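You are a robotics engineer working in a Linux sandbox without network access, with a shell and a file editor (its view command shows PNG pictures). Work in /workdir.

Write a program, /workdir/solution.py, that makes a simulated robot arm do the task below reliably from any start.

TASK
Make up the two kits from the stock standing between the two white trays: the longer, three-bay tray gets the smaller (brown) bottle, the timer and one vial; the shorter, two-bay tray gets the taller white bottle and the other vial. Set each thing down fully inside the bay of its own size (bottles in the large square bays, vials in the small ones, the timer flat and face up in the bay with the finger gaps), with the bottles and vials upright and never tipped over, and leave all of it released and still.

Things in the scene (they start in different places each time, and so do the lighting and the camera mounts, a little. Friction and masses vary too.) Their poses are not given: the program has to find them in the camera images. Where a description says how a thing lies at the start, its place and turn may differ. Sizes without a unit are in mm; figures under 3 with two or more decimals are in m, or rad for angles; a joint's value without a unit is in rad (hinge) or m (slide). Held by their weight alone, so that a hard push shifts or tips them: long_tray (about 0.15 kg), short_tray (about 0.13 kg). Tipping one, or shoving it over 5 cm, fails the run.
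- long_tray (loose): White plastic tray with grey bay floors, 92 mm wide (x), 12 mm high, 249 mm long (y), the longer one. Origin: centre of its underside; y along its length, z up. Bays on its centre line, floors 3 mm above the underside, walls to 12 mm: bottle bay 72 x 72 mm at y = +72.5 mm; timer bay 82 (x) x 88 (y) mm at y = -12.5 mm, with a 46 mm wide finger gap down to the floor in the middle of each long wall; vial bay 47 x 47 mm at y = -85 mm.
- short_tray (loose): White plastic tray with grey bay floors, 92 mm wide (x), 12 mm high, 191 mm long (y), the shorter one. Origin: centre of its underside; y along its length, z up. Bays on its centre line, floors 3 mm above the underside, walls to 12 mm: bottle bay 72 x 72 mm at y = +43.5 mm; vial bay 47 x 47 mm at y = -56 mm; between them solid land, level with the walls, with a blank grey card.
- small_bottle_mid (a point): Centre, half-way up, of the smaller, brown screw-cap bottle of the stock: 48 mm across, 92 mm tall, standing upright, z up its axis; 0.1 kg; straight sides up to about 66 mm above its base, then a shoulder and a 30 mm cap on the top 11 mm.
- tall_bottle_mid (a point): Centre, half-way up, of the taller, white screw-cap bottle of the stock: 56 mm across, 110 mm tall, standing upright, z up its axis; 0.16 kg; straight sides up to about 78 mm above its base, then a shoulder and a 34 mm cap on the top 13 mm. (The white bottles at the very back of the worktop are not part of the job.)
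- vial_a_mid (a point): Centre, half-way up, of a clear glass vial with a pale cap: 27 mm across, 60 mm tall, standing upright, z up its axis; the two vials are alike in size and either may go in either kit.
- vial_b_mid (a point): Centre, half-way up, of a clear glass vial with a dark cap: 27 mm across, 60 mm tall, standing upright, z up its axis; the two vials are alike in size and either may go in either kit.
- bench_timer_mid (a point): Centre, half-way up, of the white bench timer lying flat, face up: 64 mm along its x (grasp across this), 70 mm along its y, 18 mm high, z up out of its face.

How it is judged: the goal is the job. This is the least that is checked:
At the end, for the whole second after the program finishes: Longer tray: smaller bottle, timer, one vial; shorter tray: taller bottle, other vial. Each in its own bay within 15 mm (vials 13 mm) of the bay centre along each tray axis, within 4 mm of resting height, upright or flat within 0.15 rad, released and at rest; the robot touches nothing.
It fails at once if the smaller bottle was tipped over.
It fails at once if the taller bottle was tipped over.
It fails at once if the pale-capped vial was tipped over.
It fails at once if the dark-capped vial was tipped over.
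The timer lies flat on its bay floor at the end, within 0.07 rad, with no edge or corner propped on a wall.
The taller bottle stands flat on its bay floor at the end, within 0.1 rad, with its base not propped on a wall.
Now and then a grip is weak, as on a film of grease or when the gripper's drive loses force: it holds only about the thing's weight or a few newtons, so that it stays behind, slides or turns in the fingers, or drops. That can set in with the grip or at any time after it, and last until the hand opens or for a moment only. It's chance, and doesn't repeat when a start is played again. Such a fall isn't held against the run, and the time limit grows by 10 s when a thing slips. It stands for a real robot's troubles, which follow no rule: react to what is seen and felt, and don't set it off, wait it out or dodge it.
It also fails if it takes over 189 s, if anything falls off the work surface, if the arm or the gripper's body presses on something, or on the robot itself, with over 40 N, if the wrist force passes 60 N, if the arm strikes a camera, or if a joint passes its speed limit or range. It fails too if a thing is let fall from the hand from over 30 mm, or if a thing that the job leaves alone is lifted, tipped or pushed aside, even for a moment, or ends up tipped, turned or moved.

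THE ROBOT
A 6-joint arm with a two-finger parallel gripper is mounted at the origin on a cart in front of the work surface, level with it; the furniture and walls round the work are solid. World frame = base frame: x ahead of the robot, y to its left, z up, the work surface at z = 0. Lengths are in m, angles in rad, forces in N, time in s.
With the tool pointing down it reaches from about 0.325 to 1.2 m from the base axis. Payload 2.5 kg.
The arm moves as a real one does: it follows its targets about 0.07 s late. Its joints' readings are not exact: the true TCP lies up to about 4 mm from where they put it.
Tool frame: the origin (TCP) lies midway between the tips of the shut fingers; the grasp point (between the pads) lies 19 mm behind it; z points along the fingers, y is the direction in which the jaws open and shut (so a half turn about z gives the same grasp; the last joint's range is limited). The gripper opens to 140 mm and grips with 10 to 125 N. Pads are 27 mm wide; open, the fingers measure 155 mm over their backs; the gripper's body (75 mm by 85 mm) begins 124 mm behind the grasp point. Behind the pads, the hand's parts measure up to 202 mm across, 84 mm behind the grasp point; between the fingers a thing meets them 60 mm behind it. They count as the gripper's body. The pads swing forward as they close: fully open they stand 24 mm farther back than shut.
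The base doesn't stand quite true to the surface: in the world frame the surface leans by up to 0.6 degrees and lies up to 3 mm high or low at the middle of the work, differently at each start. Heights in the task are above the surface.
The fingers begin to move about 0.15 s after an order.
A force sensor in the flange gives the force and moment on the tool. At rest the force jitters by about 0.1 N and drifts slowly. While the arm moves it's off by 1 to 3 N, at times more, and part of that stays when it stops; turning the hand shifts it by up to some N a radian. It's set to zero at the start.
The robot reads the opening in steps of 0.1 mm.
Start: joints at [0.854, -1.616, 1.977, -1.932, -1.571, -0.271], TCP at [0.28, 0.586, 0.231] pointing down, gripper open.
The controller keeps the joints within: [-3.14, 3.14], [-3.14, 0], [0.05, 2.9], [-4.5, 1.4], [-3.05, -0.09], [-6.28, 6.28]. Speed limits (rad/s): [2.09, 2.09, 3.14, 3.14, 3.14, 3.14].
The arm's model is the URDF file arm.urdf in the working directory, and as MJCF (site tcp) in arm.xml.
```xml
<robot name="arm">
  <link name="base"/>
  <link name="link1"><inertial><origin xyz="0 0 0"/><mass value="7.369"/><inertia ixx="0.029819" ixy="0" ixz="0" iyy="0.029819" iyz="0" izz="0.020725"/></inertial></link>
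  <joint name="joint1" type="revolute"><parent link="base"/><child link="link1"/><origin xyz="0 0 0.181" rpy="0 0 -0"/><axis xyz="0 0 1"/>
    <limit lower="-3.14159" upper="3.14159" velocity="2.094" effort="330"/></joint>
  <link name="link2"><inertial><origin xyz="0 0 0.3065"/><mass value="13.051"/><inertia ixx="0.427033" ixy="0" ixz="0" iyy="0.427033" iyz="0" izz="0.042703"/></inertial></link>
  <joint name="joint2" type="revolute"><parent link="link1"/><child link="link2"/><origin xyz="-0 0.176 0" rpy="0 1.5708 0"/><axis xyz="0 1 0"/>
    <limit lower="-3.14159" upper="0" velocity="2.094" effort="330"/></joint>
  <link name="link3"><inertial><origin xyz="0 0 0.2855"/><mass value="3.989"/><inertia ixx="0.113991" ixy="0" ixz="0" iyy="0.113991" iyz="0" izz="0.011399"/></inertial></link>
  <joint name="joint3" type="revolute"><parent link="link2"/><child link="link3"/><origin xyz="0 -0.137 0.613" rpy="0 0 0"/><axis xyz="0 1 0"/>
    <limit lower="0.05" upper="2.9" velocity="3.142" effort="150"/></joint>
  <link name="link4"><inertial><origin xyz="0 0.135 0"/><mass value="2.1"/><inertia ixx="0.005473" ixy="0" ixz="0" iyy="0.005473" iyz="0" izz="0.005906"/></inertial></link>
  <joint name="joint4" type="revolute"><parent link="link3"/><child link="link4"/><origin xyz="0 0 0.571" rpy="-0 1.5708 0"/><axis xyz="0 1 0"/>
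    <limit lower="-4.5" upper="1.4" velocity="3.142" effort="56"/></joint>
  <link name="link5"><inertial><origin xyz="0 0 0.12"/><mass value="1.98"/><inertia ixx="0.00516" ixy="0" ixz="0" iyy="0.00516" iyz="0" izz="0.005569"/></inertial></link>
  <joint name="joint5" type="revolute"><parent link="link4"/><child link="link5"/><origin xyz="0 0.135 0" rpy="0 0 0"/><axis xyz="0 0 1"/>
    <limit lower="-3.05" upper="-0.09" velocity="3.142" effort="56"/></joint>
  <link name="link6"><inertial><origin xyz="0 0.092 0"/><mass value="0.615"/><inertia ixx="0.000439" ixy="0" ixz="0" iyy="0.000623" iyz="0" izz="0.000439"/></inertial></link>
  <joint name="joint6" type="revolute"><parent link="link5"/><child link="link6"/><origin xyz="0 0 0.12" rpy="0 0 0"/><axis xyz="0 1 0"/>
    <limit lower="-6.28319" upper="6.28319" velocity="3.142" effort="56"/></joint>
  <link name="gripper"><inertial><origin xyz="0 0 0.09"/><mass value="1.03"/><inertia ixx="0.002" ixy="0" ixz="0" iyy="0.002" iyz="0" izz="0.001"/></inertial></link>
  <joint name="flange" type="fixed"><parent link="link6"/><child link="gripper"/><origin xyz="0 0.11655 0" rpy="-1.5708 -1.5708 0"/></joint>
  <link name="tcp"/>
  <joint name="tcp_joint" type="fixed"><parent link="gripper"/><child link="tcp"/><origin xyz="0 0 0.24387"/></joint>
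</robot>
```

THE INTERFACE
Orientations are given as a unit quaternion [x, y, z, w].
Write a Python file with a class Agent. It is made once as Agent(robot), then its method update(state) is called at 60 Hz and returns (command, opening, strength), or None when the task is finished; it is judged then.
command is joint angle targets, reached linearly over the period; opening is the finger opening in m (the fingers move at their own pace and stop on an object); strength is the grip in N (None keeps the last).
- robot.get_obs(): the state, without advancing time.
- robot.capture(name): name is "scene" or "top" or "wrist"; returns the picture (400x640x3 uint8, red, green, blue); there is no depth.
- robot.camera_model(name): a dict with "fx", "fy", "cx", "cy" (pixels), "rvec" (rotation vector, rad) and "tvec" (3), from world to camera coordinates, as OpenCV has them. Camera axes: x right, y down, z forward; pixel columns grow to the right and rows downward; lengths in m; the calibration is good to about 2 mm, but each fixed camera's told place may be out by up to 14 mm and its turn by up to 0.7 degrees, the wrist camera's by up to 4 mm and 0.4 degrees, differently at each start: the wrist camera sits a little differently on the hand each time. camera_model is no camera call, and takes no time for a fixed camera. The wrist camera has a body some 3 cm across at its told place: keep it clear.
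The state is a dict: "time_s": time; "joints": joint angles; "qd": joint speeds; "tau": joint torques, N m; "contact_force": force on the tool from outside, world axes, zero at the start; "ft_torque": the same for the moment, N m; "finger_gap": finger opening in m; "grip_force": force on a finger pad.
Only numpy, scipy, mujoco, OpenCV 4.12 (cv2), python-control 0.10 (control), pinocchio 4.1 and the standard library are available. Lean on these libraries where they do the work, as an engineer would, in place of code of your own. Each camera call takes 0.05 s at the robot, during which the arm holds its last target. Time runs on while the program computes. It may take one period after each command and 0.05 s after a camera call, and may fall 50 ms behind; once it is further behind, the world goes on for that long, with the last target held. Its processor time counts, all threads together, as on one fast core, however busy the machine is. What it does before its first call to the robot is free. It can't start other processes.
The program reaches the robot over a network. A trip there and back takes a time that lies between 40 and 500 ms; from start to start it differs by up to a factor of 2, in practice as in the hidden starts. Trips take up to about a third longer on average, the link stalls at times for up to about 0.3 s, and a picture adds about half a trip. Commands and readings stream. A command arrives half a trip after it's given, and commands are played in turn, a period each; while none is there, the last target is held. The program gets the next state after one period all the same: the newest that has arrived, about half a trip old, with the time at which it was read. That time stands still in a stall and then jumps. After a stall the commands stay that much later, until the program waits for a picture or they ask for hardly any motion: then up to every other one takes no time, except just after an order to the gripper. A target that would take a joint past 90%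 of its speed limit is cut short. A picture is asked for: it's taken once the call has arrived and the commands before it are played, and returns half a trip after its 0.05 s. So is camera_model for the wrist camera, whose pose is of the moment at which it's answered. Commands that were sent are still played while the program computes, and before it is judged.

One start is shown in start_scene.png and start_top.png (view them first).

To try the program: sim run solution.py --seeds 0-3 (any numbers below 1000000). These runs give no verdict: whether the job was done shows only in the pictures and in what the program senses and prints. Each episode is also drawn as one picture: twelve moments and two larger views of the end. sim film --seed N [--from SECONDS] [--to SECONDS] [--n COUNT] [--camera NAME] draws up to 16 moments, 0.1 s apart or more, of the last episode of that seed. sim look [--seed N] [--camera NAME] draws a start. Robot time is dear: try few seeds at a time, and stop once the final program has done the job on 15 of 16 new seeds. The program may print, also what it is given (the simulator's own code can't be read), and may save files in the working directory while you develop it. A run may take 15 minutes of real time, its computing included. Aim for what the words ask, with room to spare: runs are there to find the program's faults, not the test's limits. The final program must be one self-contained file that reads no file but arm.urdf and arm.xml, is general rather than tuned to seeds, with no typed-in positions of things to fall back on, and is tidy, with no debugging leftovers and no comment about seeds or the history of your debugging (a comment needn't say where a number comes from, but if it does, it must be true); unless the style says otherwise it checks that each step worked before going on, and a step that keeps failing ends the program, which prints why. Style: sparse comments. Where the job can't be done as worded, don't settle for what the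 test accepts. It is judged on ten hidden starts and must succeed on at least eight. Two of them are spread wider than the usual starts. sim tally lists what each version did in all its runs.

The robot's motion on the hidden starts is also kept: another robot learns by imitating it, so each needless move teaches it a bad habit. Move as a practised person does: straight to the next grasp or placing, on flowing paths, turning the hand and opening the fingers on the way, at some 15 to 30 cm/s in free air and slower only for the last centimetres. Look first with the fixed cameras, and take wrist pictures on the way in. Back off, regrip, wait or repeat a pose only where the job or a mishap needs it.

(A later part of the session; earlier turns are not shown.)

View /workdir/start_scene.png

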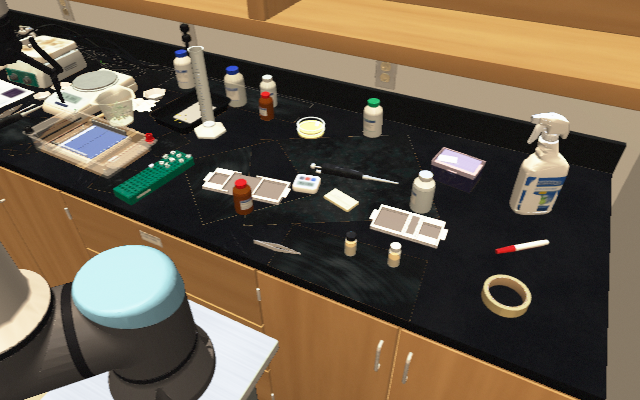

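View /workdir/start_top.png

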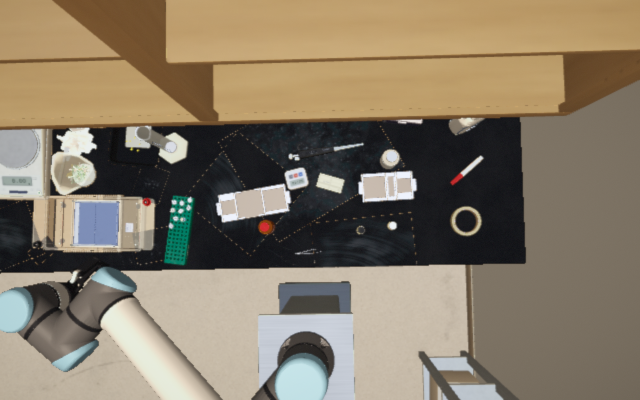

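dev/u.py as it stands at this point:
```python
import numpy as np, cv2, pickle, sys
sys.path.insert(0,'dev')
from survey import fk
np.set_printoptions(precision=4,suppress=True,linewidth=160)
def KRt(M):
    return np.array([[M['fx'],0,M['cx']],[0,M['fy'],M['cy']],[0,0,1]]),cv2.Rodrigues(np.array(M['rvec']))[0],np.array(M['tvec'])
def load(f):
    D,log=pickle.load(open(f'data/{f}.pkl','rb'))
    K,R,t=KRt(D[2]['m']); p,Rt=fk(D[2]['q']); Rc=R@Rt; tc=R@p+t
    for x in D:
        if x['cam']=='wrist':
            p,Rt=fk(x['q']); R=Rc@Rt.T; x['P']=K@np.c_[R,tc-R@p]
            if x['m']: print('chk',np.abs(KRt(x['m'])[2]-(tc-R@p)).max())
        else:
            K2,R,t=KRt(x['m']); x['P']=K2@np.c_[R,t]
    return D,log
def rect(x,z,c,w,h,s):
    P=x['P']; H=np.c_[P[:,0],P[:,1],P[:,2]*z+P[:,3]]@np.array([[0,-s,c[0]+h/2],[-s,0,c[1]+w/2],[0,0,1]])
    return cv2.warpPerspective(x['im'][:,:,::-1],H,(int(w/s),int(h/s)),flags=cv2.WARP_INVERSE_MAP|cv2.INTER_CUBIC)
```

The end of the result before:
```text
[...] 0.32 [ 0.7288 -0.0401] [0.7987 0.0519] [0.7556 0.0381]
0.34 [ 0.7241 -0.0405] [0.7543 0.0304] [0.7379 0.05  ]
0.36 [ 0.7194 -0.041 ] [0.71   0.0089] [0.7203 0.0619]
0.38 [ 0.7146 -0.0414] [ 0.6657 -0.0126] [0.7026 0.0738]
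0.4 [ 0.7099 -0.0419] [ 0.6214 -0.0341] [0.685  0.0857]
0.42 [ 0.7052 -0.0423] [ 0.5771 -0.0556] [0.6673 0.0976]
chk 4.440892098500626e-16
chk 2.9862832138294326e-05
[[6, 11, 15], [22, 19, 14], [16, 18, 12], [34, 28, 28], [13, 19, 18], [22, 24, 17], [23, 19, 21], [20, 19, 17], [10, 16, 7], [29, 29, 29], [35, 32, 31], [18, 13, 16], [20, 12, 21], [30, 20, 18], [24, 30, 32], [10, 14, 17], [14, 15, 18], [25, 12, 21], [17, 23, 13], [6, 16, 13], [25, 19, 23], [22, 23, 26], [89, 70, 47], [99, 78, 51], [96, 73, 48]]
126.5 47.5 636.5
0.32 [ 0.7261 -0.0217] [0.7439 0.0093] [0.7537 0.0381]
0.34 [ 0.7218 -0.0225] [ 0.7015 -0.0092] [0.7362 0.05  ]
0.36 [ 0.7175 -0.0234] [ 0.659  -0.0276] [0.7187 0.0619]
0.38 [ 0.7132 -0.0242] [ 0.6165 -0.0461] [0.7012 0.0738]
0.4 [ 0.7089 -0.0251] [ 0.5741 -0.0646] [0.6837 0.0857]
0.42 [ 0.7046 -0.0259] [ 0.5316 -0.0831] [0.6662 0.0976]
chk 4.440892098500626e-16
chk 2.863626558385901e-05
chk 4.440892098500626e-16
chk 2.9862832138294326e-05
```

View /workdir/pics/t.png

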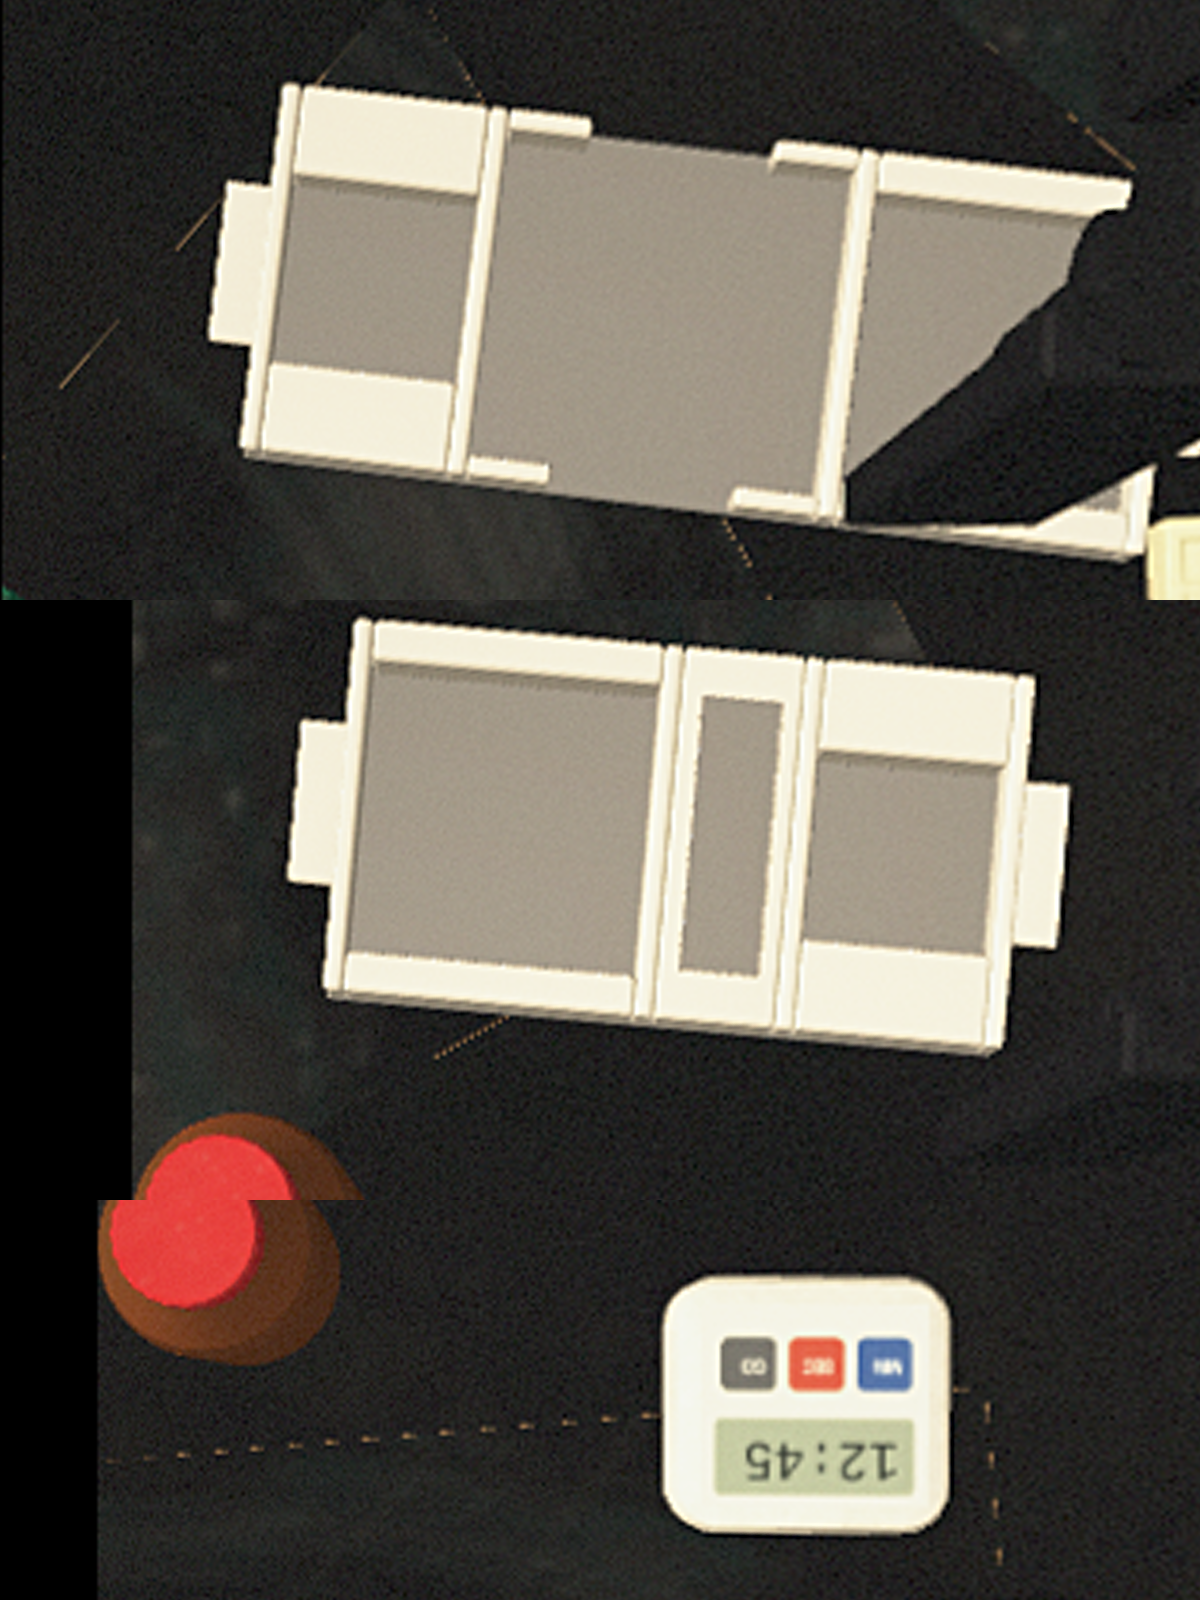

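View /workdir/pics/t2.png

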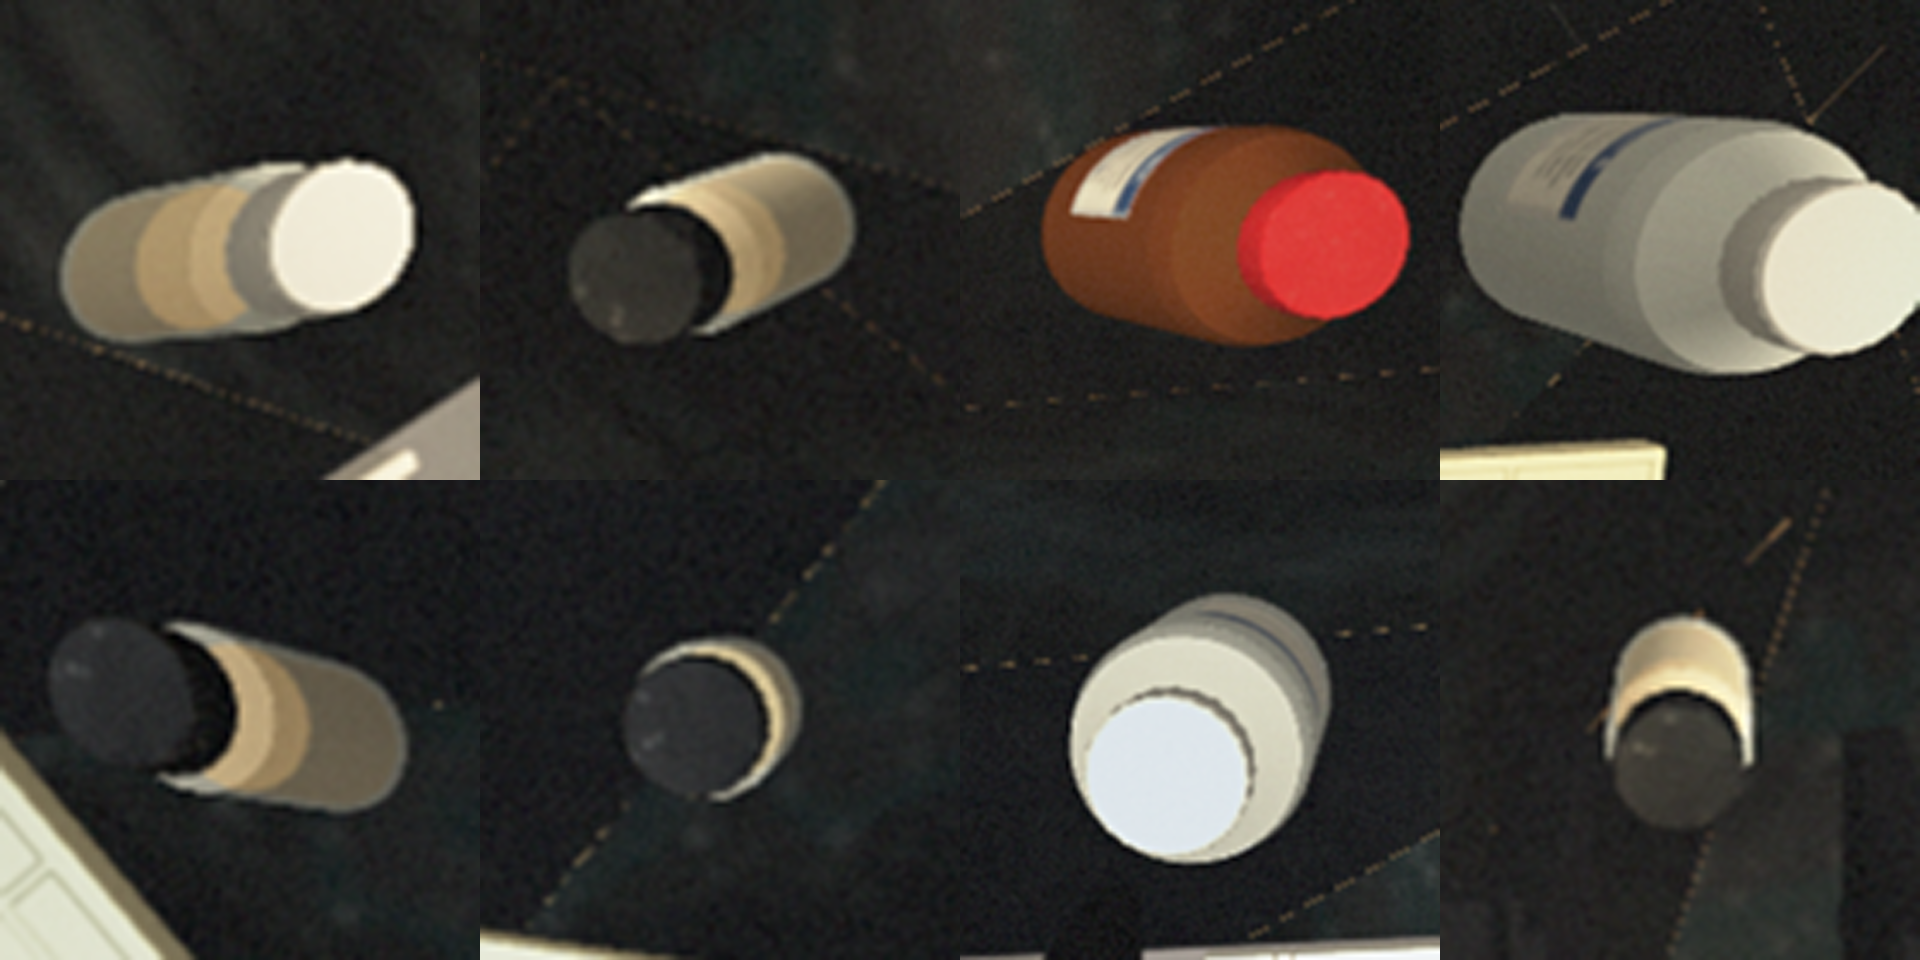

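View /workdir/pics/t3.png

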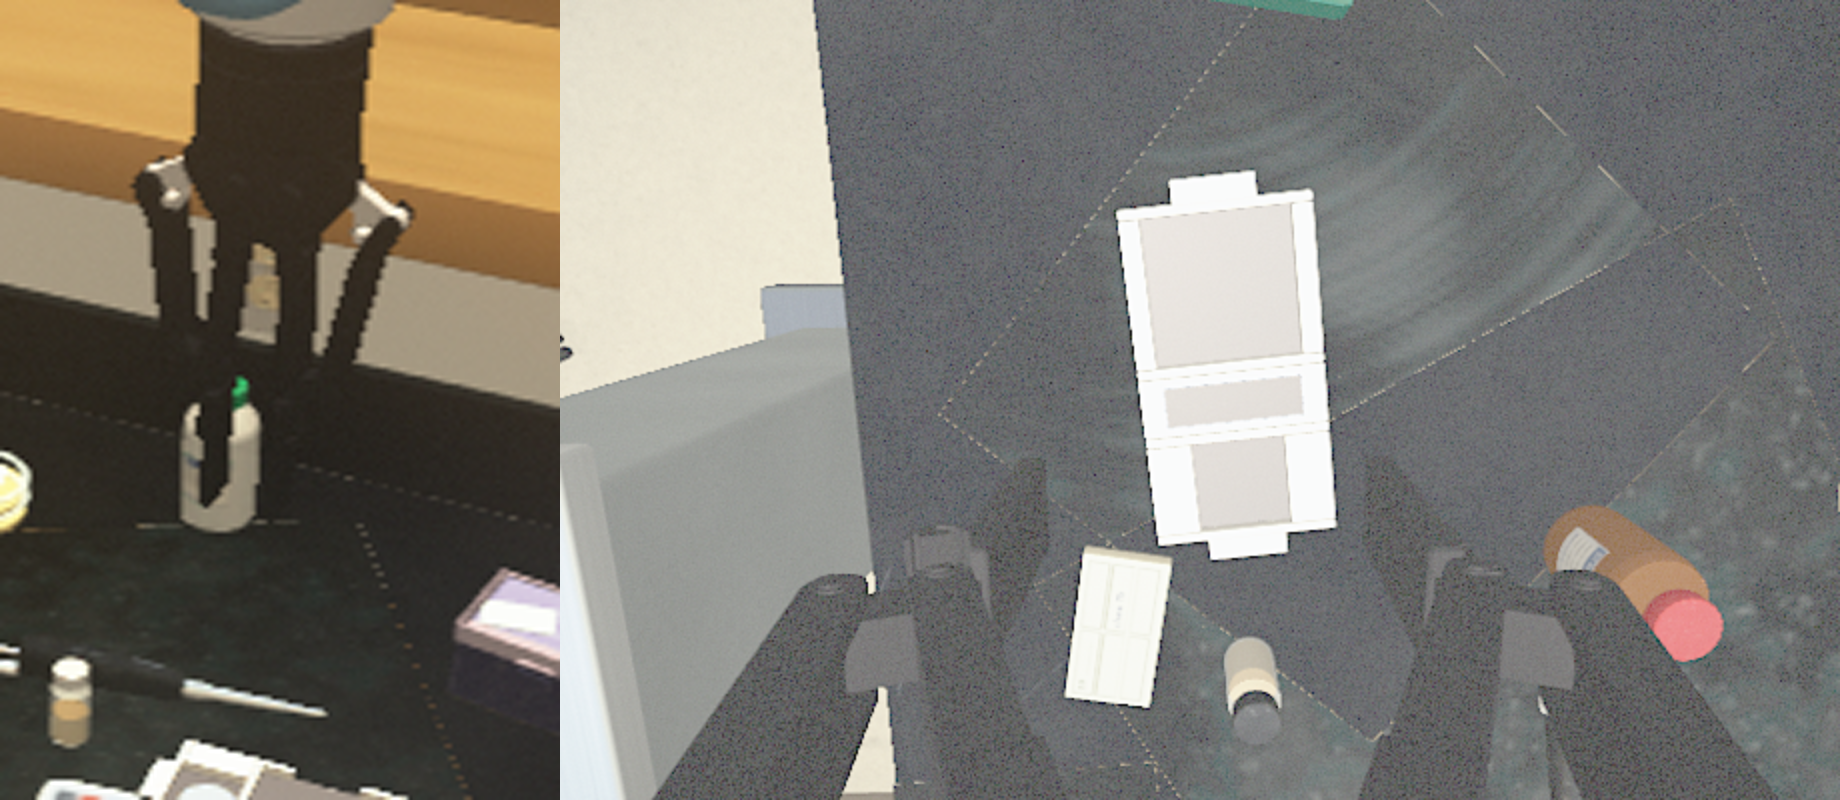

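```bash
cd /workdir; cat > dev/part1.py <<'E'
"""Makes up two kits: finds trays and stock by fitting their edges, then picks and places each thing."""
import itertools
import os

import cv2
import mujoco
import numpy as np
from scipy.ndimage import convolve1d

cv2.setNumThreads(1)

MM = 1e-3
DT = 1 / 60
WORK = (0.33, 0.75, -0.52, 0.42)  # part of the worktop that is searched: x from, to, y from, to
WORK_MID = np.array([0.54, -0.05, 0.0])
FLOOR, WALL = 3 * MM, 12 * MM


def rotation(vector):
    return cv2.Rodrigues(np.asarray(vector, float))[0]


def frame(R, p):
    T = np.eye(4)
    T[:3, :3], T[:3, 3] = R, p
    return T


def apply(T, points):
    return points @ T[:3, :3].T + T[:3, 3]


def wrap(angle, period=2 * np.pi):
    return (angle + period / 2) % period - period / 2


def box(xs, ys, zs):
    return np.array(list(itertools.product(xs, ys, zs)), float)


def rings(profile):
    a = np.linspace(0, 2 * np.pi, 32, endpoint=False)
    return np.vstack([np.c_[r * np.cos(a), r * np.sin(a), np.full(32, z)] for r, z in profile]) * MM


def rounded(half_x, half_y, radius, z):
    a = (np.arange(4)[:, None] + np.linspace(0, 1, 6)).ravel() * np.pi / 2
    sx, sy = np.repeat([1, -1, -1, 1], 6), np.repeat([1, 1, -1, -1], 6)
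    return np.c_[sx * (half_x - radius) + radius * np.cos(a), sy * (half_y - radius) + radius * np.sin(a),
                 np.full(24, z)] * MM


def pad_setback(gap):
    """How far behind the TCP the finger tips stand; the pads swing on 100 mm links."""
    return 0.1 * (0.9988 - np.sqrt(1 - (5 * gap - 0.049) ** 2))


def finger_hulls(gap):
    """Corner points of the pads and their links, in the tool frame."""
    g, r = gap / 2, pad_setback(gap)
    pad = np.vstack([box((-.014, .014), (g, g + .008), (-r,)), box((-.014, .014), (g, g + .012), (-r - .066,))])
    link = np.vstack([box((-.019, .019), (g + .002, g + .032), (-r - .064, -r - .08)),
                      box((-.019, .019), (.006, .066), (-.16,))])
    return [part * (1, side, 1) for part in (pad, link) for side in (1, -1)]


# ---------------------------------------------------------------- the things

class Thing:
    """Origin at the centre of the underside. parts: convex point sets; marks: rectangles on its top, in mm."""
    marks = ()
    outline_sign = 1

    def __init__(self, name):
        self.name = name
        self.slot = None
        self.known = self.held = False
        self.bay = None

    def usable(self, points):
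        return np.ones(len(points), bool)

    def pattern(self, step):
        """Its look from above, 0 for the worktop to 1 for white; rows run along x, columns along y."""
        half = np.ceil((np.abs(np.vstack(self.parts)).max(0)[:2] + self.border) / step) * step / MM
        image = np.zeros((int(round(2 * half[0])), int(round(2 * half[1])), 3), np.float32)
        for x0, x1, y0, y1, colour in self.paint:
            i0, i1, j0, j1 = np.round([x0 + half[0], x1 + half[0], y0 + half[1], y1 + half[1]]).astype(int)
            image[i0:i1, j0:j1] = colour
        return cv2.GaussianBlur(cv2.resize(image, None, fx=MM / step, fy=MM / step, interpolation=cv2.INTER_AREA),
                                (0, 0), 0.6)


class Tray(Thing):
    height, border = WALL, 16 * MM

    def __init__(self, name, length, bays, card=None, finger_gap=None):
        super().__init__(name)
        end = length / 2 - 12
        self.end, self.finger_gap = end, finger_gap
        self.bays = {kind: np.array([0, y, 3]) * MM for kind, (y, _, _) in bays.items()}
        self.bay_half = {kind: np.array([w, l]) * MM / 2 for kind, (_, w, l) in bays.items()}
        self.parts = [box((-46, 46), (-end, end), (0, 12)) * MM]
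        holes = [(-w / 2, w / 2, y - l / 2, y + l / 2) for y, w, l in bays.values()]
        self.marks = [(h, True) for h in holes] + ([(card, False)] if card else [])
        if finger_gap:
            holes.append((-46, 46) + finger_gap)
        self.paint = [(-46, 46, -end, end, 1), (-20, 20, -length / 2, length / 2, 1)]
        self.paint += [h + (0.62,) for h in holes + ([card] if card else [])]
        grid = box(np.linspace(-46, 46, 21), np.linspace(-length / 2, length / 2, 57), (12,))
        solid = (np.abs(grid[:, 1]) <= end + 2) | (np.abs(grid[:, 0]) <= 21)
        for x0, x1, y0, y1 in holes:
            solid &= ~((np.abs(grid[:, 0]) <= x1) & (grid[:, 1] > y0) & (grid[:, 1] < y1))
        self.discs = np.c_[grid[solid], np.ones(solid.sum())] * MM

    def usable(self, points):
        x, y = np.abs(points[:, 0]) / MM, points[:, 1] / MM
        ok = (np.abs(y) < self.end - 1) | (x > 25)
        if self.finger_gap:
            ok &= (x < 40) | (y < self.finger_gap[0] - 4) | (y > self.finger_gap[1] + 4)
        return ok


class Timer(Thing):
    kind, height, border = "timer", 18 * MM, 4 * MM
    half = np.array([32, 35]) * MM
    tip_height, carry_height = 6 * MM, 32 * MM

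    def __init__(self, name):
        super().__init__(name)
        self.parts = [np.vstack([rounded(32, 35, 11, 2), rounded(32, 35, 11, 14), rounded(30, 33, 10, 18)])]
        faces = [(-22.5, -3.7, -25, 25, (.62, .68, .56)), (3.5, 16.5, 10.5, 23.5, (.35, .35, .35)),
                 (3.5, 16.5, -6.5, 6.5, (.9, .35, .28)), (3.5, 16.5, -23.5, -10.5, (.25, .4, .75))]
        self.marks = [(f[:4], False) for f in faces]
        self.paint = [(-32, 32, -28, 28, 1), (-29, 29, -32, 32, 1), (-25, 25, -35, 35, 1)] + faces
        self.discs = np.c_[box(np.linspace(-22, 22, 4), np.linspace(-25, 25, 4), (18,)), np.full(16, 11)] * MM


class Round(Thing):
    """body and cap are (radius, height) profiles in mm."""
    outline_sign = 0

    def __init__(self, name, kind, body, cap, cap_colour, tip_height):
        super().__init__(name)
        self.kind, self.cap_colour = kind, cap_colour
        self.parts = [rings(body), rings(cap)]
        self.half, self.height = np.full(2, body[0][0] * MM), cap[-1][1] * MM
        self.tip_height = tip_height * MM
        self.carry_height = self.height - self.tip_height + 8 * MM
        self.discs = np.array([[0, 0, body[-1][1], body[0][0]], [0, 0, cap[-1][1], cap[-1][0]]]) * MM

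    def cap_fits(self, rgb):
        r, g, b = np.moveaxis(rgb, -1, 0)
        return {"red": (r - g > 0.3) & (r > 0.5), "pale": (b > 0.55) & (g > 0.6), "dark": r < 0.35}[self.cap_colour]


def make_things():
    long = Tray("long tray", 249, {"bottle": (72.5, 72, 72), "timer": (-12.5, 82, 88), "vial": (-85, 47, 47)},
                finger_gap=(-35.5, 10.5))
    short = Tray("short tray", 191, {"bottle": (43.5, 72, 72), "vial": (-56, 47, 47)}, card=(-34, 34, -22.5, -2.5))
    vial = [(13.5, 0), (13.5, 46)], [(12, 49), (12, 60)]
    stock = [Timer("timer"),
             Round("brown bottle", "bottle", [(24, 0), (24, 66), (21, 73), (13, 80)], [(15, 81), (15, 92)], "red", 44),
             Round("white bottle", "bottle", [(28, 0), (28, 78), (25, 86), (15, 95)], [(17, 97), (17, 110)], "pale", 54),
             Round("pale-capped vial", "vial", *vial, "pale", 27),
             Round("dark-capped vial", "vial", *vial, "dark", 27)]
    for thing, trays in zip(stock, ([long], [long], [short], [long, short], [long, short])):
        thing.trays = trays
    return [long, short], stock


# ---------------------------------------------------------------- vision

class View:
    """One picture with its told camera pose and the edge maps that models are matched against."""
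    PAD = 90

    def __init__(self, camera, image, K, told, tool=None, gap=None):
        self.camera, self.image, self.K, self.told, self.tool, self.gap = camera, image, K, told, tool, gap
        self.smooth = cv2.GaussianBlur(image.astype(np.float32), (0, 0), 0.9 if camera == "wrist" else 0.5)
        gx, gy = (cv2.Sobel(self.smooth, cv2.CV_32F, i, 1 - i, scale=1 / 8) for i in (1, 0))
        third = np.full((1, 3), 1 / 3)
        xx, yy, xy, gx, gy = (cv2.transform(m, third) for m in (gx * gx, gy * gy, gx * gy, gx, gy))
        power = xx + yy + 16
        size = np.sqrt(power)
        maps = cv2.merge([(xx - yy) / power, 2 * xy / power, gx / size, gy / size])
        self.maps = cv2.copyMakeBorder(maps, *[self.PAD] * 4, cv2.BORDER_CONSTANT)

    def pixels(self, points):
        return points[:, :2] / np.maximum(points[:, 2:], 0.01) * np.diag(self.K)[:2] + self.K[:2, 2]

    def scores(self, uv, normals, signs, reach):
        """Mean agreement of the model's edge directions with the picture's, for each shift up to reach pixels."""
        nx, ny = normals.T
        free = signs == 0
        weights = np.c_[free * (nx * nx - ny * ny), free * 2 * nx * ny, -signs * nx, -signs * ny].astype(np.float32)
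        total = np.zeros((2 * reach + 1, 2 * reach + 1), np.float32)
        for (u, v), w in zip(np.round(uv).astype(int) + self.PAD - reach, weights):
            total += cv2.transform(self.maps[v:v + 2 * reach + 1, u:u + 2 * reach + 1], w[None])
        return total / len(uv)

    def edge_offsets(self, uv, normals, signs, reach):
        """Distance along each normal to the best edge nearby, NaN where there is none."""
        t = np.arange(-reach - 1, reach + 1.01, 0.5)
        grid = (uv[:, None] + t[:, None] * normals[:, None]).astype(np.float32)
        profile = cv2.remap(self.smooth, grid, None, cv2.INTER_LINEAR, borderMode=cv2.BORDER_REPLICATE)
        slope = profile[:, 2:] - profile[:, :-2]
        strength = np.where(signs[:, None] == 0, np.sqrt((slope ** 2).mean(2)), -signs[:, None] * slope.mean(2))
        left, mid, right = strength[:, :-2], strength[:, 1:-1], strength[:, 2:]
        t = t[2:-2]
        merit = np.where((mid >= left) & (mid > right) & (mid > 5), np.sqrt(np.abs(mid)), 0) * np.exp(-(t / reach) ** 2)
        at = np.arange(len(uv)), merit.argmax(1)
        shift = 0.25 * (left[at] - right[at]) / np.minimum(left[at] - 2 * mid[at] + right[at], -1e-6)
        return np.where(merit[at] > 0, t[at[1]] + shift, np.nan)


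class World:
    """Kalman estimate of the things' poses together with the errors of the cameras, the arm and the worktop."""
    CAMERAS = {"top": slice(0, 6), "scene": slice(6, 12), "wrist": slice(12, 18)}
    BENCH, ARM = slice(18, 21), slice(21, 27)
    ON_BENCH = np.array([1e-4, 1e-4, 1e-4])

    def __init__(self):
        self.trays, self.stock = make_things()
        self.things = self.trays + self.stock
        for i, thing in enumerate(self.things):
            thing.slot = slice(27 + 6 * i, 33 + 6 * i)
        fixed = [.007] * 3 + [.008] * 3
        sigma = fixed * 2 + [.004] * 3 + [.002] * 3 + [.006, .006, .003] + [1e-4] * (6 + 6 * len(self.things))
        self.x, self.P = np.zeros(len(sigma)), np.diag(np.square(sigma))
        self.white = {}
        self.clutter = np.zeros((0, 4))

    def reset(self, slot, value, sigma):
        self.x[slot] = value
        self.P[slot], self.P[:, slot] = 0, 0
        self.P[slot, slot] = np.diag(np.square(sigma))

    def put(self, thing, xy, yaw=0.0, z=0.0, spread=0.006, loose=False):
        """Restart a thing's estimate; loose allows for it resting on something else."""
        rest = (.004, .04, .04) if loose else (1e-4, 1e-4, 1e-4)
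        turn = 1e-4 if isinstance(thing, Round) else 0.06
        self.reset(thing.slot, [*xy, z, 0, 0, yaw], [spread, spread, *rest, turn])
        thing.known, thing.held = True, False

    def bench(self):
        a, b, z = self.x[self.BENCH]
        R = rotation([a, b, 0])
        return frame(R, WORK_MID + [0, 0, z] - R @ WORK_MID)

    def local(self, thing):
        s = self.x[thing.slot]
        return frame(rotation([s[3], s[4], 0]) @ rotation([0, 0, s[5]]), s[:3])

    def pose(self, thing):
        """Pose of a standing thing, in the frame in which the arm's readings were right at the last wrist picture."""
        T = self.bench() @ self.local(thing)
        T[:3, 3] -= self.x[self.ARM][3:]
        return T

    def parent(self, thing, view):
        return view.tool @ np.diag([1., -1, -1, 1]) if thing.held else self.bench()

    def camera(self, view, on_hand=False):
        """World to camera; the arm's error is left out for what is carried by the hand."""
        d = self.x[self.CAMERAS[view.camera]]
        T = frame(rotation(d[:3]), d[3:]) @ view.told
        if view.camera == "wrist" and not on_hand:
            d, tcp = self.x[self.ARM], view.tool[:3, 3]
            R = rotation(-d[:3])
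            T = T @ frame(R, tcp - R @ tcp - d[3:])
        return T

    def in_camera(self, thing, view):
        return self.camera(view, thing.held) @ self.parent(thing, view) @ self.local(thing)

    def cover(self, view, thing=None, grow=2):
        """Mask of the fingers and of the things in front of thing (of all things, without one)."""
        def depth(t):
            eye = np.linalg.inv(self.in_camera(t, view))[:2, 3]
            return -1 if t.held else np.hypot(*eye) if isinstance(t, Round) else 10 if isinstance(t, Timer) else 20

        mask = np.zeros(view.image.shape[:2], np.uint8)
        limit = depth(thing) if thing else np.inf
        shapes = [(apply(self.in_camera(t, view), part), grow) for t in self.things
                  if t.known and t is not thing and depth(t) < limit for part in t.parts]
        if view.camera == "wrist":
            T = self.camera(view, True) @ view.tool
            shapes += [(apply(T, part), 2 if thing and thing.held else 7) for part in finger_hulls(view.gap)]
        for points, margin in shapes:
            hull = cv2.convexHull(np.round(view.pixels(points)).astype(np.int32))
            cv2.fillConvexPoly(mask, hull, 1)
            cv2.polylines(mask, [hull], True, 1, 2 * margin)
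        return mask

    def edges(self, thing, view, mask):
        """Visible edge points: in the thing's frame, in pixels, their normals and contrast signs, and the share seen."""
        T = self.in_camera(thing, view)
        found, front = [], None
        for part in reversed(thing.parts):
            uv = view.pixels(apply(T, part))
            ring = cv2.convexHull(uv.astype(np.float32), returnPoints=False).ravel()
            ring = np.r_[ring, ring[0]]
            step = np.diff(uv[ring], axis=0)
            length = np.hypot(*step.T) + 1e-9
            run = np.r_[0, np.cumsum(length)]
            count = int(np.clip(run[-1] / 2, 8, 90 if isinstance(thing, Tray) else 48))
            s = (np.arange(count) + 0.5) * run[-1] / count
            i = np.searchsorted(run, s) - 1
            points = part[ring[i]] + (part[ring[i + 1]] - part[ring[i]]) * ((s - run[i]) / length[i])[:, None]
            keep = thing.usable(points)
            if front is not None:
                keep &= [cv2.pointPolygonTest(front, tuple(p), True) < -1 for p in view.pixels(apply(T, points))]
            front = uv[ring[:-1]].astype(np.float32)
            normals = step[i, ::-1] * (1, -1) / length[i, None]
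            found.append((points[keep], normals[keep], np.full(keep.sum(), thing.outline_sign)))
        if view.camera == "wrist":
            eye = np.linalg.inv(T)[:3, 3]
            for (x0, x1, y0, y1), sunk in thing.marks:
                corners = np.array([[x0, y0], [x1, y0], [x1, y1], [x0, y1], [x0, y0]]) * MM
                for a, b in zip(corners, corners[1:]):
                    length = np.hypot(*(b - a))
                    inward = np.array([a[1] - b[1], b[0] - a[0], 0]) / length
                    if sunk and inward[:2] @ (eye[:2] - a) > 0.02:
                        continue
                    s = np.linspace(0.2, 0.8, 2 + int(length / 0.012))[:, None]
                    points = np.c_[a + s * (b - a), np.full(len(s), thing.height)]
                    p, q, r = view.pixels(apply(T, np.array([points[0], points[-1], points[0] + inward * MM])))
                    normal = (q - p)[::-1] * (1, -1) / (np.hypot(*(q - p)) + 1e-9)
                    points = points[thing.usable(points)]
                    found.append((points, np.tile(normal * np.sign(normal @ (r - p)), (len(points), 1)),
                                  np.ones(len(points))))
        points, normals, signs = (np.concatenate(column) for column in zip(*found))
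        uv = view.pixels(apply(T, points))
        u, v = np.round(uv).astype(int).T
        seen = (u > 3) & (v > 3) & (u < mask.shape[1] - 4) & (v < mask.shape[0] - 4)
        seen[seen] = mask[v[seen], u[seen]] == 0
        return points[seen], uv[seen], normals[seen], signs[seen], seen.mean()

    def jacobian(self, thing, view, points, normals):
        camera, parent, local = self.camera(view, thing.held), self.parent(thing, view), self.local(thing)
        in_parent = apply(local, points)
        in_world = apply(parent, in_parent)
        c = apply(camera, in_world)
        g = normals * np.diag(view.K)[:2] / c[:, 2:]
        g = np.c_[g, -(g * c[:, :2]).sum(1) / c[:, 2]]
        g_world = g @ camera[:3, :3]
        g_parent = g_world @ parent[:3, :3]
        J = np.zeros((len(points), len(self.x)))
        J[:, self.CAMERAS[view.camera]] = np.c_[np.cross(c, g), g]
        J[:, thing.slot] = np.c_[g_parent, np.cross(in_parent - local[:3, 3], g_parent)]
        if not thing.held:
            J[:, self.BENCH] = np.c_[np.cross(in_world - WORK_MID, g_world)[:, :2], g_world[:, 2]]
            if view.camera == "wrist":
                J[:, self.ARM] = -np.c_[np.cross(in_world - view.tool[:3, 3], g_world), g_world]
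        return J

    def fit(self, thing, view, least=0.6, keep=True):
        """Fit a thing's edges to a picture. Returns the share that match, or None if too little is in view.
        The estimate is only changed if that share reaches least."""
        mask = self.cover(view, thing)
        points, uv, normals, signs, share = self.edges(thing, view, mask)
        if share < (0.2 if isinstance(thing, Tray) else 0.4):
            return None
        x0, P0 = self.x.copy(), self.P
        G = self.jacobian(thing, view, np.tile(points.mean(0), (2, 1)), np.eye(2))
        spread = G @ P0 @ G.T + 2 * np.eye(2)
        reach = int(min(3.5 * np.sqrt(spread.diagonal().max()), View.PAD))
        shifts = np.stack(np.meshgrid(*[np.arange(-reach, reach + 1)] * 2), -1)
        merit = view.scores(uv, normals, signs, reach) - 0.012 * (shifts @ np.linalg.inv(spread) * shifts).sum(-1)
        self.x = x0 + P0 @ G.T @ np.linalg.solve(spread - 1.9 * np.eye(2), shifts.reshape(-1, 2)[merit.argmax()])
        information = np.linalg.inv(P0)
        matched, H = 0.0, information
        for reach in (5, 3, 2, 2) if view.camera == "wrist" else (3, 2, 2):
            points, uv, normals, signs, _ = self.edges(thing, view, mask)
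            if len(points) < 12:
                matched = 0.0
                break
            offset = np.nan_to_num(view.edge_offsets(uv, normals, signs, reach), nan=99)
            J = self.jacobian(thing, view, points, normals)
            start, error = self.x, offset
            for _ in range(3):
                weight = (offset < 99) / (1 + (error / (0.4 * reach)) ** 2) ** 2
                weight *= min(1, 25 / len(points)) / (0.6 if view.camera == "wrist" else 0.8) ** 2
                H = information + (J.T * weight) @ J
                self.x = x0 + np.linalg.solve(H, (J.T * weight) @ (offset + J @ (start - x0)))
                error = offset - J @ (self.x - start)
            matched = np.mean(np.abs(error) < 1.2)
        if matched >= least and keep:
            self.P = np.linalg.inv(H)
            self.P = (self.P + self.P.T) / 2
        else:
            self.x = x0
        return matched

    def observe(self, view):
        """Update everything known that shows in a picture; returns each thing's match."""
        if view.camera == "wrist":
            self.reset(self.ARM, 0, [.001] * 3 + [.0006] * 3)
        matches = {}
        for thing in sorted((t for t in self.things if t.known), key=lambda t: self.order(t, view)):
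            matches[thing] = self.fit(thing, view)
        return matches

    def order(self, thing, view):
        """Things in full view are fitted first, as they are the hardest to mistake."""
        return thing.held, -len(self.edges(thing, view, self.cover(view, thing))[0])

    def plan_view(self, view, image, z, centre, half, step, yaw=0.0):
        """The picture as it lies on a level plane (rows along x, columns along y), and the map back to that plane."""
        c, s = np.cos(yaw), np.sin(yaw)
        rows, columns = (2 * np.asarray(half) / step).astype(int)
        A = np.array([[-s, c], [c, s]]) * step
        A = np.c_[A, centre - A @ [(columns - 1) / 2, (rows - 1) / 2]]
        H = view.K @ (self.camera(view) @ self.bench())[:3] @ np.vstack([A, [0, 0, z], [0, 0, 1]])
        return cv2.warpPerspective(image, H, (columns, rows), flags=cv2.WARP_INVERSE_MAP | cv2.INTER_LINEAR), A

    def shades(self, view):
        """The picture with the worktop near 0 and white near 1 in each channel."""
        if view.camera not in self.white:
            plan = self.plan_view(view, view.smooth, 0, WORK_MID[:2], (0.2, 0.45), 0.004)[0].reshape(-1, 3)
            self.white[view.camera] = np.percentile(plan, 99, axis=0)
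        dark = np.percentile(view.smooth[::8, ::8].reshape(-1, 3), 10, axis=0)
        return cv2.transform(view.smooth, np.c_[np.eye(3), -dark] / (self.white[view.camera] - dark)[:, None])

    def find_flat(self, thing, view, region=WORK, loose=False):
        """Search a region for a tray or the timer by its pattern, at any turn."""
        thing.known = False
        image = self.shades(view)
        if not loose:
            image[self.cover(view, grow=1) > 0] = 0
        grey = cv2.cvtColor(image, cv2.COLOR_RGB2GRAY)

        def best_of(picture, step, centre, room, yaws):
            pattern = thing.pattern(step)
            pattern = pattern if picture.ndim == 3 else cv2.cvtColor(pattern, cv2.COLOR_RGB2GRAY)
            size, results = np.array(pattern.shape[:2]), []
            for yaw in yaws:
                half = np.abs(rotation([0, 0, yaw])[:2, :2]) @ room + size * step / 2
                plan, A = self.plan_view(view, picture, thing.height, centre, half, step, yaw)
                error, _, at, _ = cv2.minMaxLoc(cv2.matchTemplate(plan, pattern, cv2.TM_SQDIFF))
                results.append((error / pattern.size, A @ [*(at + (size[::-1] - 1) / 2), 1], yaw))
            return sorted(results, key=lambda r: r[0])

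        centre, room = np.mean(np.reshape(region, (2, 2)), 1), np.diff(np.reshape(region, (2, 2))).ravel() / 2
        rough = best_of(grey, 0.005, centre, room, np.radians(np.arange(0, 360, 7.5 if thing in self.trays else 15)))
        turns = np.arange(0, 360, 180 if thing in self.trays else 90)
        yaws = np.radians(np.add.outer(turns, [-5, -2.5, 0, 2.5, 5]).ravel())
        places = [r for i, r in enumerate(rough) if all(np.hypot(*(r[1] - o[1])) > 0.02 for o in rough[:i])][:2]
        error, xy, yaw = min((best_of(image if thing in self.stock else grey, 0.002, xy, np.full(2, 0.012), yaw + yaws)[0]
                              for _, xy, yaw in places), key=lambda r: r[0])
        self.put(thing, xy, wrap(yaw), spread=0.03, loose=loose)
        thing.known = self.fit_near(thing, view)
        return thing.known

    def fit_near(self, thing, view):
        """Fit a thing just found in this picture, without letting the guess count as a measurement."""
        at = thing.slot.start
        wide, x = self.P.copy(), self.x.copy()
        self.P = np.diag(np.full(len(x), 1e-10))
        self.P[thing.slot, thing.slot] = wide[thing.slot, thing.slot]
        self.P[[at, at + 1], [at, at + 1]] = 0.004 ** 2
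        good = (self.fit(thing, view) or 0) >= 0.6
        self.P = wide
        return good and (self.fit(thing, view, search=False) or 0) >= 0.6

    def find_round(self, thing, views, region=WORK, loose=False, least=0.42):
        """Search a region for an upright bottle or vial by its cap's colour and its outline in the given pictures."""
        step, cells = 0.002, 32
        centre, half = np.mean(np.reshape(region, (2, 2)), 1), np.diff(np.reshape(region, (2, 2))).ravel() / 2
        thing.known = False
        plan, A = self.plan_view(views[0], self.shades(views[0]), thing.height, centre, half, step)
        possible = thing.cap_fits(cv2.blur(plan, (3, 3)))
        xy = np.stack(np.meshgrid(np.arange(plan.shape[1]), np.arange(plan.shape[0])), -1) @ A[:, :2].T + A[:, 2]
        for other in self.stock if loose else self.things:
            if other.known and not other.held:
                T = self.local(other)
                inside = np.abs((xy - T[:2, 3]) @ T[:2, :2]) - other.parts[0].max(0)[:2]
                possible &= inside.max(-1) > 0.006
        best = (least, None)
        for i, j in itertools.product(*(range(0, n, cells) for n in possible.shape)):
            spots = xy[i:i + cells, j:j + cells][possible[i:i + cells, j:j + cells]]
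            if not len(spots):
                continue
            middle = (spots.min(0) + spots.max(0)) / 2
            self.put(thing, middle)
            total, weight = 0, 0
            for view in views:
                _, uv, normals, signs, share = self.edges(thing, view, np.zeros(view.image.shape[:2], np.uint8))
                if share < 0.5:
                    continue
                at = np.c_[np.vstack([middle, spots]), np.full(len(spots) + 1, thing.height / 2)]
                at = view.pixels(apply(self.camera(view) @ self.bench(), at))
                shift = np.clip(np.round(at[1:] - at[0]), -View.PAD, View.PAD).astype(int)
                reach = min(np.abs(shift).max() + 1, View.PAD)
                score = cv2.dilate(view.scores(uv, normals, signs, reach), np.ones((3, 3)))
                total = total + score[shift[:, 1] + reach, shift[:, 0] + reach] * len(uv)
                weight += len(uv)
            if weight and total.max() / weight > best[0]:
                best = (total.max() / weight, spots[total.argmax()])
        thing.known = False
        self.last = best[0]
        if best[1] is not None:
            self.put(thing, best[1], spread=0.03, loose=loose)
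            thing.known = self.fit_near(thing, views[0] if thing.cap_colour != "dark" else views[-1])
        return thing.known
E
python - <<'E'
import re
s=open('/workdir/dev/part1.py').read()
s=s.replace("def fit(self, thing, view, least=0.6, keep=True):","def fit(self, thing, view, least=0.6, search=True):").replace("if matched >= least and keep:","if matched >= least:")
a=s.index("        G = self.jacobian(thing, view, np.tile"); b=s.index("        information = np.linalg.inv(P0)")
s=s[:a]+"        if search:\n"+"".join("    "+l+"\n" for l in s[a:b].splitlines())+s[b:]
open('/workdir/dev/part1.py','w').write(s)
E
cat > dev/t1.py <<'E'
from u import *
import time, importlib
from part1 import *
def mkviews(f):
    D,_=load(f); K,R,t=KRt(D[2]['m']); p,Rt=fk(D[2]['q']); mount=frame(R,t)@frame(Rt,p)
    V=[]
    for x in D:
        if x['cam']=='wrist':
            p,Rt=fk(x['qo']); T=frame(Rt,p); V.append(View('wrist',x['im'],K,mount@np.linalg.inv(T),T,x['gap']))
        else:
            K2,R,t=KRt(x['m']); V.append(View(x['cam'],x['im'],K2,frame(R,t)))
    return V
def draw(w,v,s=2):
    im=cv2.resize(v.image[:,:,::-1],None,fx=s,fy=s,interpolation=cv2.INTER_CUBIC)
    for t in w.things:
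        if t.known:
            _,uv,n,sg,_=w.edges(t,v,w.cover(v,t))
            for p in uv: cv2.circle(im,tuple(np.round((p+.5)*s-.5).astype(int)),1,(0,255,0),-1)
    if v.camera=='wrist':
        T=w.camera(v,True)@v.tool
        for h in finger_hulls(v.gap): cv2.polylines(im,[cv2.convexHull((v.pixels(apply(T,h))*s).astype('i4'))],True,(255,100,0))
    return im
def start(w,top,scene,verbose=True):
    r=[]
    for t in w.trays+w.stock[:1]: r.append(w.find_flat(t,top))
    m=w.observe(scene); r+= [None if x is None else round(x,2) for x in m.values()]
    for t in w.stock[1:]:
        ok=w.find_round(t,[top,scene]); r.append((ok,round(float(w.last),2)))
        if ok: w.fit(t,scene if t.cap_colour!='dark' else top,search=False)
    return r
if __name__=='__main__':
  for f in ('s17528','s61063'):
    V=mkviews(f); w=World(); t0=time.process_time()
    print(start(w,V[0],V[1]),time.process_time()-t0)
    print([w.x[t.slot][[0,1,5]] for t in w.things])
    ims=[draw(w,V[0]),draw(w,V[1])]
    for v in V[3:]:
        if v.camera!='wrist': continue
        t0=time.process_time(); m=w.observe(v)
        print({t.name[:6]:round(float(x),2) for t,x in m.items() if x is not None},round(time.process_time()-t0,3)); print('   ',w.x[12:27]*1e3)
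        ims.append(draw(w,v))
    print([w.x[t.slot][[0,1,5]] for t in w.things]); print(w.x[:12]*1e3)
    cv2.imwrite(f'pics/o_{f}.png',np.vstack([np.hstack([ims[0],ims[1]]),np.hstack([ims[2],ims[6]]),np.hstack([ims[5],ims[10]])]))
E
export OMP_NUM_THREADS=1 OPENBLAS_NUM_THREADS=1; python dev/t1.py
```

```text
chk 4.440892098500626e-16
chk 2.863626558385901e-05
[np.True_, np.True_, np.True_, np.float64(0.99), np.float64(0.85), np.float64(1.0), (np.True_, 0.89), (np.True_, 0.84), (np.True_, 0.78), (np.True_, 0.62)] 0.5169884170000001
[array([0.6191, 0.1897, 3.0149]), array([ 0.6136, -0.2762, -0.0913]), array([ 0.476 , -0.3185, -0.0115]), array([ 0.5123, -0.1763,  0.    ]), array([0.4591, 0.0429, 0.    ]), array([0.5138, 0.1701, 0.    ]), array([ 0.4639, -0.0773, -0.    ])]
{'pale-c': 0.88, 'long t': 0.89, 'white ': 0.98} 0.035
    [-4.7658 -1.1627 -3.727  -0.025   0.0911 -0.4567 -7.6934  0.8335  0.0641  0.2924 -0.1241 -0.2098  0.005   0.0004 -0.0394]
{'long t': 0.97, 'white ': 0.96, 'brown ': 0.81, 'dark-c': 0.97, 'pale-c': 0.9, 'short ': 1.0} 0.049
    [-2.6441 -1.5    -2.6796  0.1709  0.0266 -0.7248 -9.0114  2.4542  0.7148 -0.5868  0.0098  0.2914  0.0309 -0.7959  0.3962]
{'white ': 0.99, 'long t': 0.98} 0.03
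    [-4.6319 -2.4949 -1.2152  0.3353 -0.186  -0.8765 -7.8569  3.0951  1.1928 -0.0769  0.1279  0.8476 -0.0242 -0.6148 -0.0166]
{'white ': 0.79, 'pale-c': 0.86, 'long t': 0.98, 'dark-c': 0.77} 0.041
    [-6.8229 -0.6968 -0.6348  1.8711  2.2242 -0.1806 -4.9708  4.1604  0.9639 -0.3854  0.362   0.4663 -0.2055 -0.3005 -0.2706]
{'timer': 0.98, 'brown ': 0.82, 'white ': 0.88, 'dark-c': 0.74, 'short ': 0.91, 'long t': 0.94} 0.052
    [-7.449  -0.0501 -0.5162  1.6372  2.3545 -0.1328 -2.3126  5.0368  0.5144 -0.3633  0.0305  0.8157 -0.0344 -0.0175 -0.408 ]
{'short ': 0.88, 'timer': 0.81, 'brown ': 0.6} 0.038
    [-7.4379  0.1822  3.8772  1.7276  0.9725 -0.6029 -3.9933  5.6077  1.2753 -0.4581  0.7267  0.1417 -0.9028 -1.5621 -0.4617]
{'short ': 1.0, 'dark-c': 0.93, 'brown ': 0.95} 0.035
    [-7.4252 -0.3488  4.3129  1.5759  0.6562 -0.7441 -3.6843  5.6362  1.4645 -0.2874  0.217   0.3552 -0.4338 -0.5889 -0.665 ]
{'short ': 0.98, 'timer': 1.0, 'brown ': 0.87, 'white ': 0.93, 'dark-c': 0.98, 'long t': 0.98, 'pale-c': 1.0} 0.056
    [-7.5054 -1.1554  3.9981  1.4308  0.3835 -0.8355 -2.4831  4.841   1.5029 -0.5799  0.3982  0.245  -0.7962 -0.372  -0.0396]
{'brown ': 0.69, 'pale-c': 0.8, 'dark-c': 0.8, 'white ': 0.9, 'long t': 0.97, 'short ': 0.66} 0.049
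    [-7.3717 -0.7732  3.9025  1.3676  0.2468 -0.8864 -2.6759  5.0937  1.4658  0.6172  0.0676  0.0417 -0.4636  0.6436 -0.0407]
[array([0.6147, 0.1973, 3.0262]), array([ 0.6139, -0.2672, -0.0831]), array([ 0.4771, -0.3116, -0.004 ]), array([ 0.5104, -0.1697, -0.    ]), array([0.4559, 0.0485, 0.    ]), array([0.5096, 0.1771, 0.    ]), array([ 0.463 , -0.0704,  0.    ])]
[ 1.2238  3.6373 13.3951  3.8668 -0.1012  1.3815  7.0481  4.8492  3.346  -4.3506  5.7461 -2.0845]
chk 4.440892098500626e-16
chk 2.9862832138294326e-05
[np.True_, np.True_, np.True_, np.float64(0.97), np.float64(0.85), np.float64(0.95), (np.True_, 0.84), (np.True_, 0.83), (np.True_, 0.86), (np.True_, 0.71)] 0.49757323200000014
[array([ 0.6054, -0.2483, -3.0985]), array([0.4956, 0.2042, 0.1012]), array([ 0.5386, -0.1019,  0.1474]), array([0.6872, 0.1085, 0.    ]), array([ 0.4816, -0.2026,  0.    ]), array([ 0.627 , -0.0516, -0.    ]), array([0.5052, 0.0426, 0.    ])]
{'short ': 1.0, 'dark-c': 0.73} 0.031
    [ 0.0373 -0.0012 -2.191   0.0538 -0.2079  1.3672 -1.5893  2.4944 -3.4855  0.0183 -0.0345 -0.1322 -0.0053  0.0109  0.124 ]
{'short ': 1.0, 'timer': 0.97, 'brown ': 0.7, 'pale-c': 0.95, 'dark-c': 0.85, 'long t': 1.0, 'white ': 1.0} 0.058
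    [ 2.9236 -0.8921 -3.324   0.4127 -0.1629  1.9257 -1.8784  5.7814 -3.5002 -0.3812 -0.1596  0.0215  0.0223 -0.2546  0.3681]
{'brown ': 0.7, 'dark-c': 0.76, 'timer': 0.96, 'short ': 1.0, 'pale-c': 0.97, 'long t': 1.0} 0.051
    [ 1.7283 -1.2896 -2.8623  0.3995 -0.1441  2.2065 -0.0614  6.808  -4.3861 -0.1189 -0.0088 -0.2137 -0.016  -0.3673  0.2044]
{'short ': 0.85, 'dark-c': 0.9, 'timer': 0.96} 0.038
    [ 0.2157  0.268  -2.4264  2.0366  2.0997  2.8358  1.6851  7.7267 -4.5264 -0.2532  0.0449 -0.1367 -0.1828 -0.3013  0.0156]
{'white ': 0.95, 'timer': 0.97, 'dark-c': 0.95, 'long t': 0.96, 'short ': 0.85} 0.048
    [ 0.3393  1.0647 -2.401   1.3511  2.4409  2.9794  2.8872  9.2961 -5.0061 -0.1573 -0.0798 -0.2732 -0.1535  0.1132 -0.1459]
{'white ': 1.0, 'long t': 0.83} 0.03
    [ 0.1893  2.3854 -0.0619  0.6073  1.4731  2.6219  1.315   9.2149 -4.424  -0.2709  0.7102  0.4302 -0.4477 -1.5061 -0.2375]
{'timer': 0.98, 'dark-c': 0.78, 'pale-c': 0.96, 'long t': 0.96} 0.043
    [ 0.5962  1.871  -0.1244  0.4432  1.5123  2.5757  1.8308  8.5394 -4.2828 -0.313   0.1701 -0.1394 -0.1881 -0.615  -0.3614]
{'timer': 0.97, 'white ': 0.9, 'long t': 0.93, 'short ': 1.0, 'dark-c': 0.99, 'pale-c': 0.94, 'brown ': 0.62} 0.058
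    [ 0.7111  0.7231 -0.6376  0.4759  1.5025  2.5511  2.809   7.4095 -4.301  -0.7586  0.3784  0.6485 -0.4706 -0.4818 -0.1182]
{'short ': 1.0, 'timer': 0.96, 'white ': 0.89, 'dark-c': 0.92, 'long t': 1.0} 0.048
    [ 0.6986  0.8902 -0.6286  0.5117  1.2473  2.4935  2.3385  8.0046 -4.2959  0.4813  0.121  -0.184  -0.5182  0.6992  0.2156]
[array([ 0.6058, -0.2437, -3.0929]), array([0.4936, 0.2049, 0.1032]), array([ 0.5386, -0.1003,  0.1446]), array([0.6848, 0.1104, 0.    ]), array([ 0.4815, -0.2012, -0.    ]), array([ 0.6263, -0.0493, -0.    ]), array([ 0.5047,  0.0442, -0.    ])]
[ 0.3235  4.1349  6.3635  1.0011  1.4592 -8.896  -6.0718  1.4593  1.5284 -7.8867  4.5803  2.2002]
```

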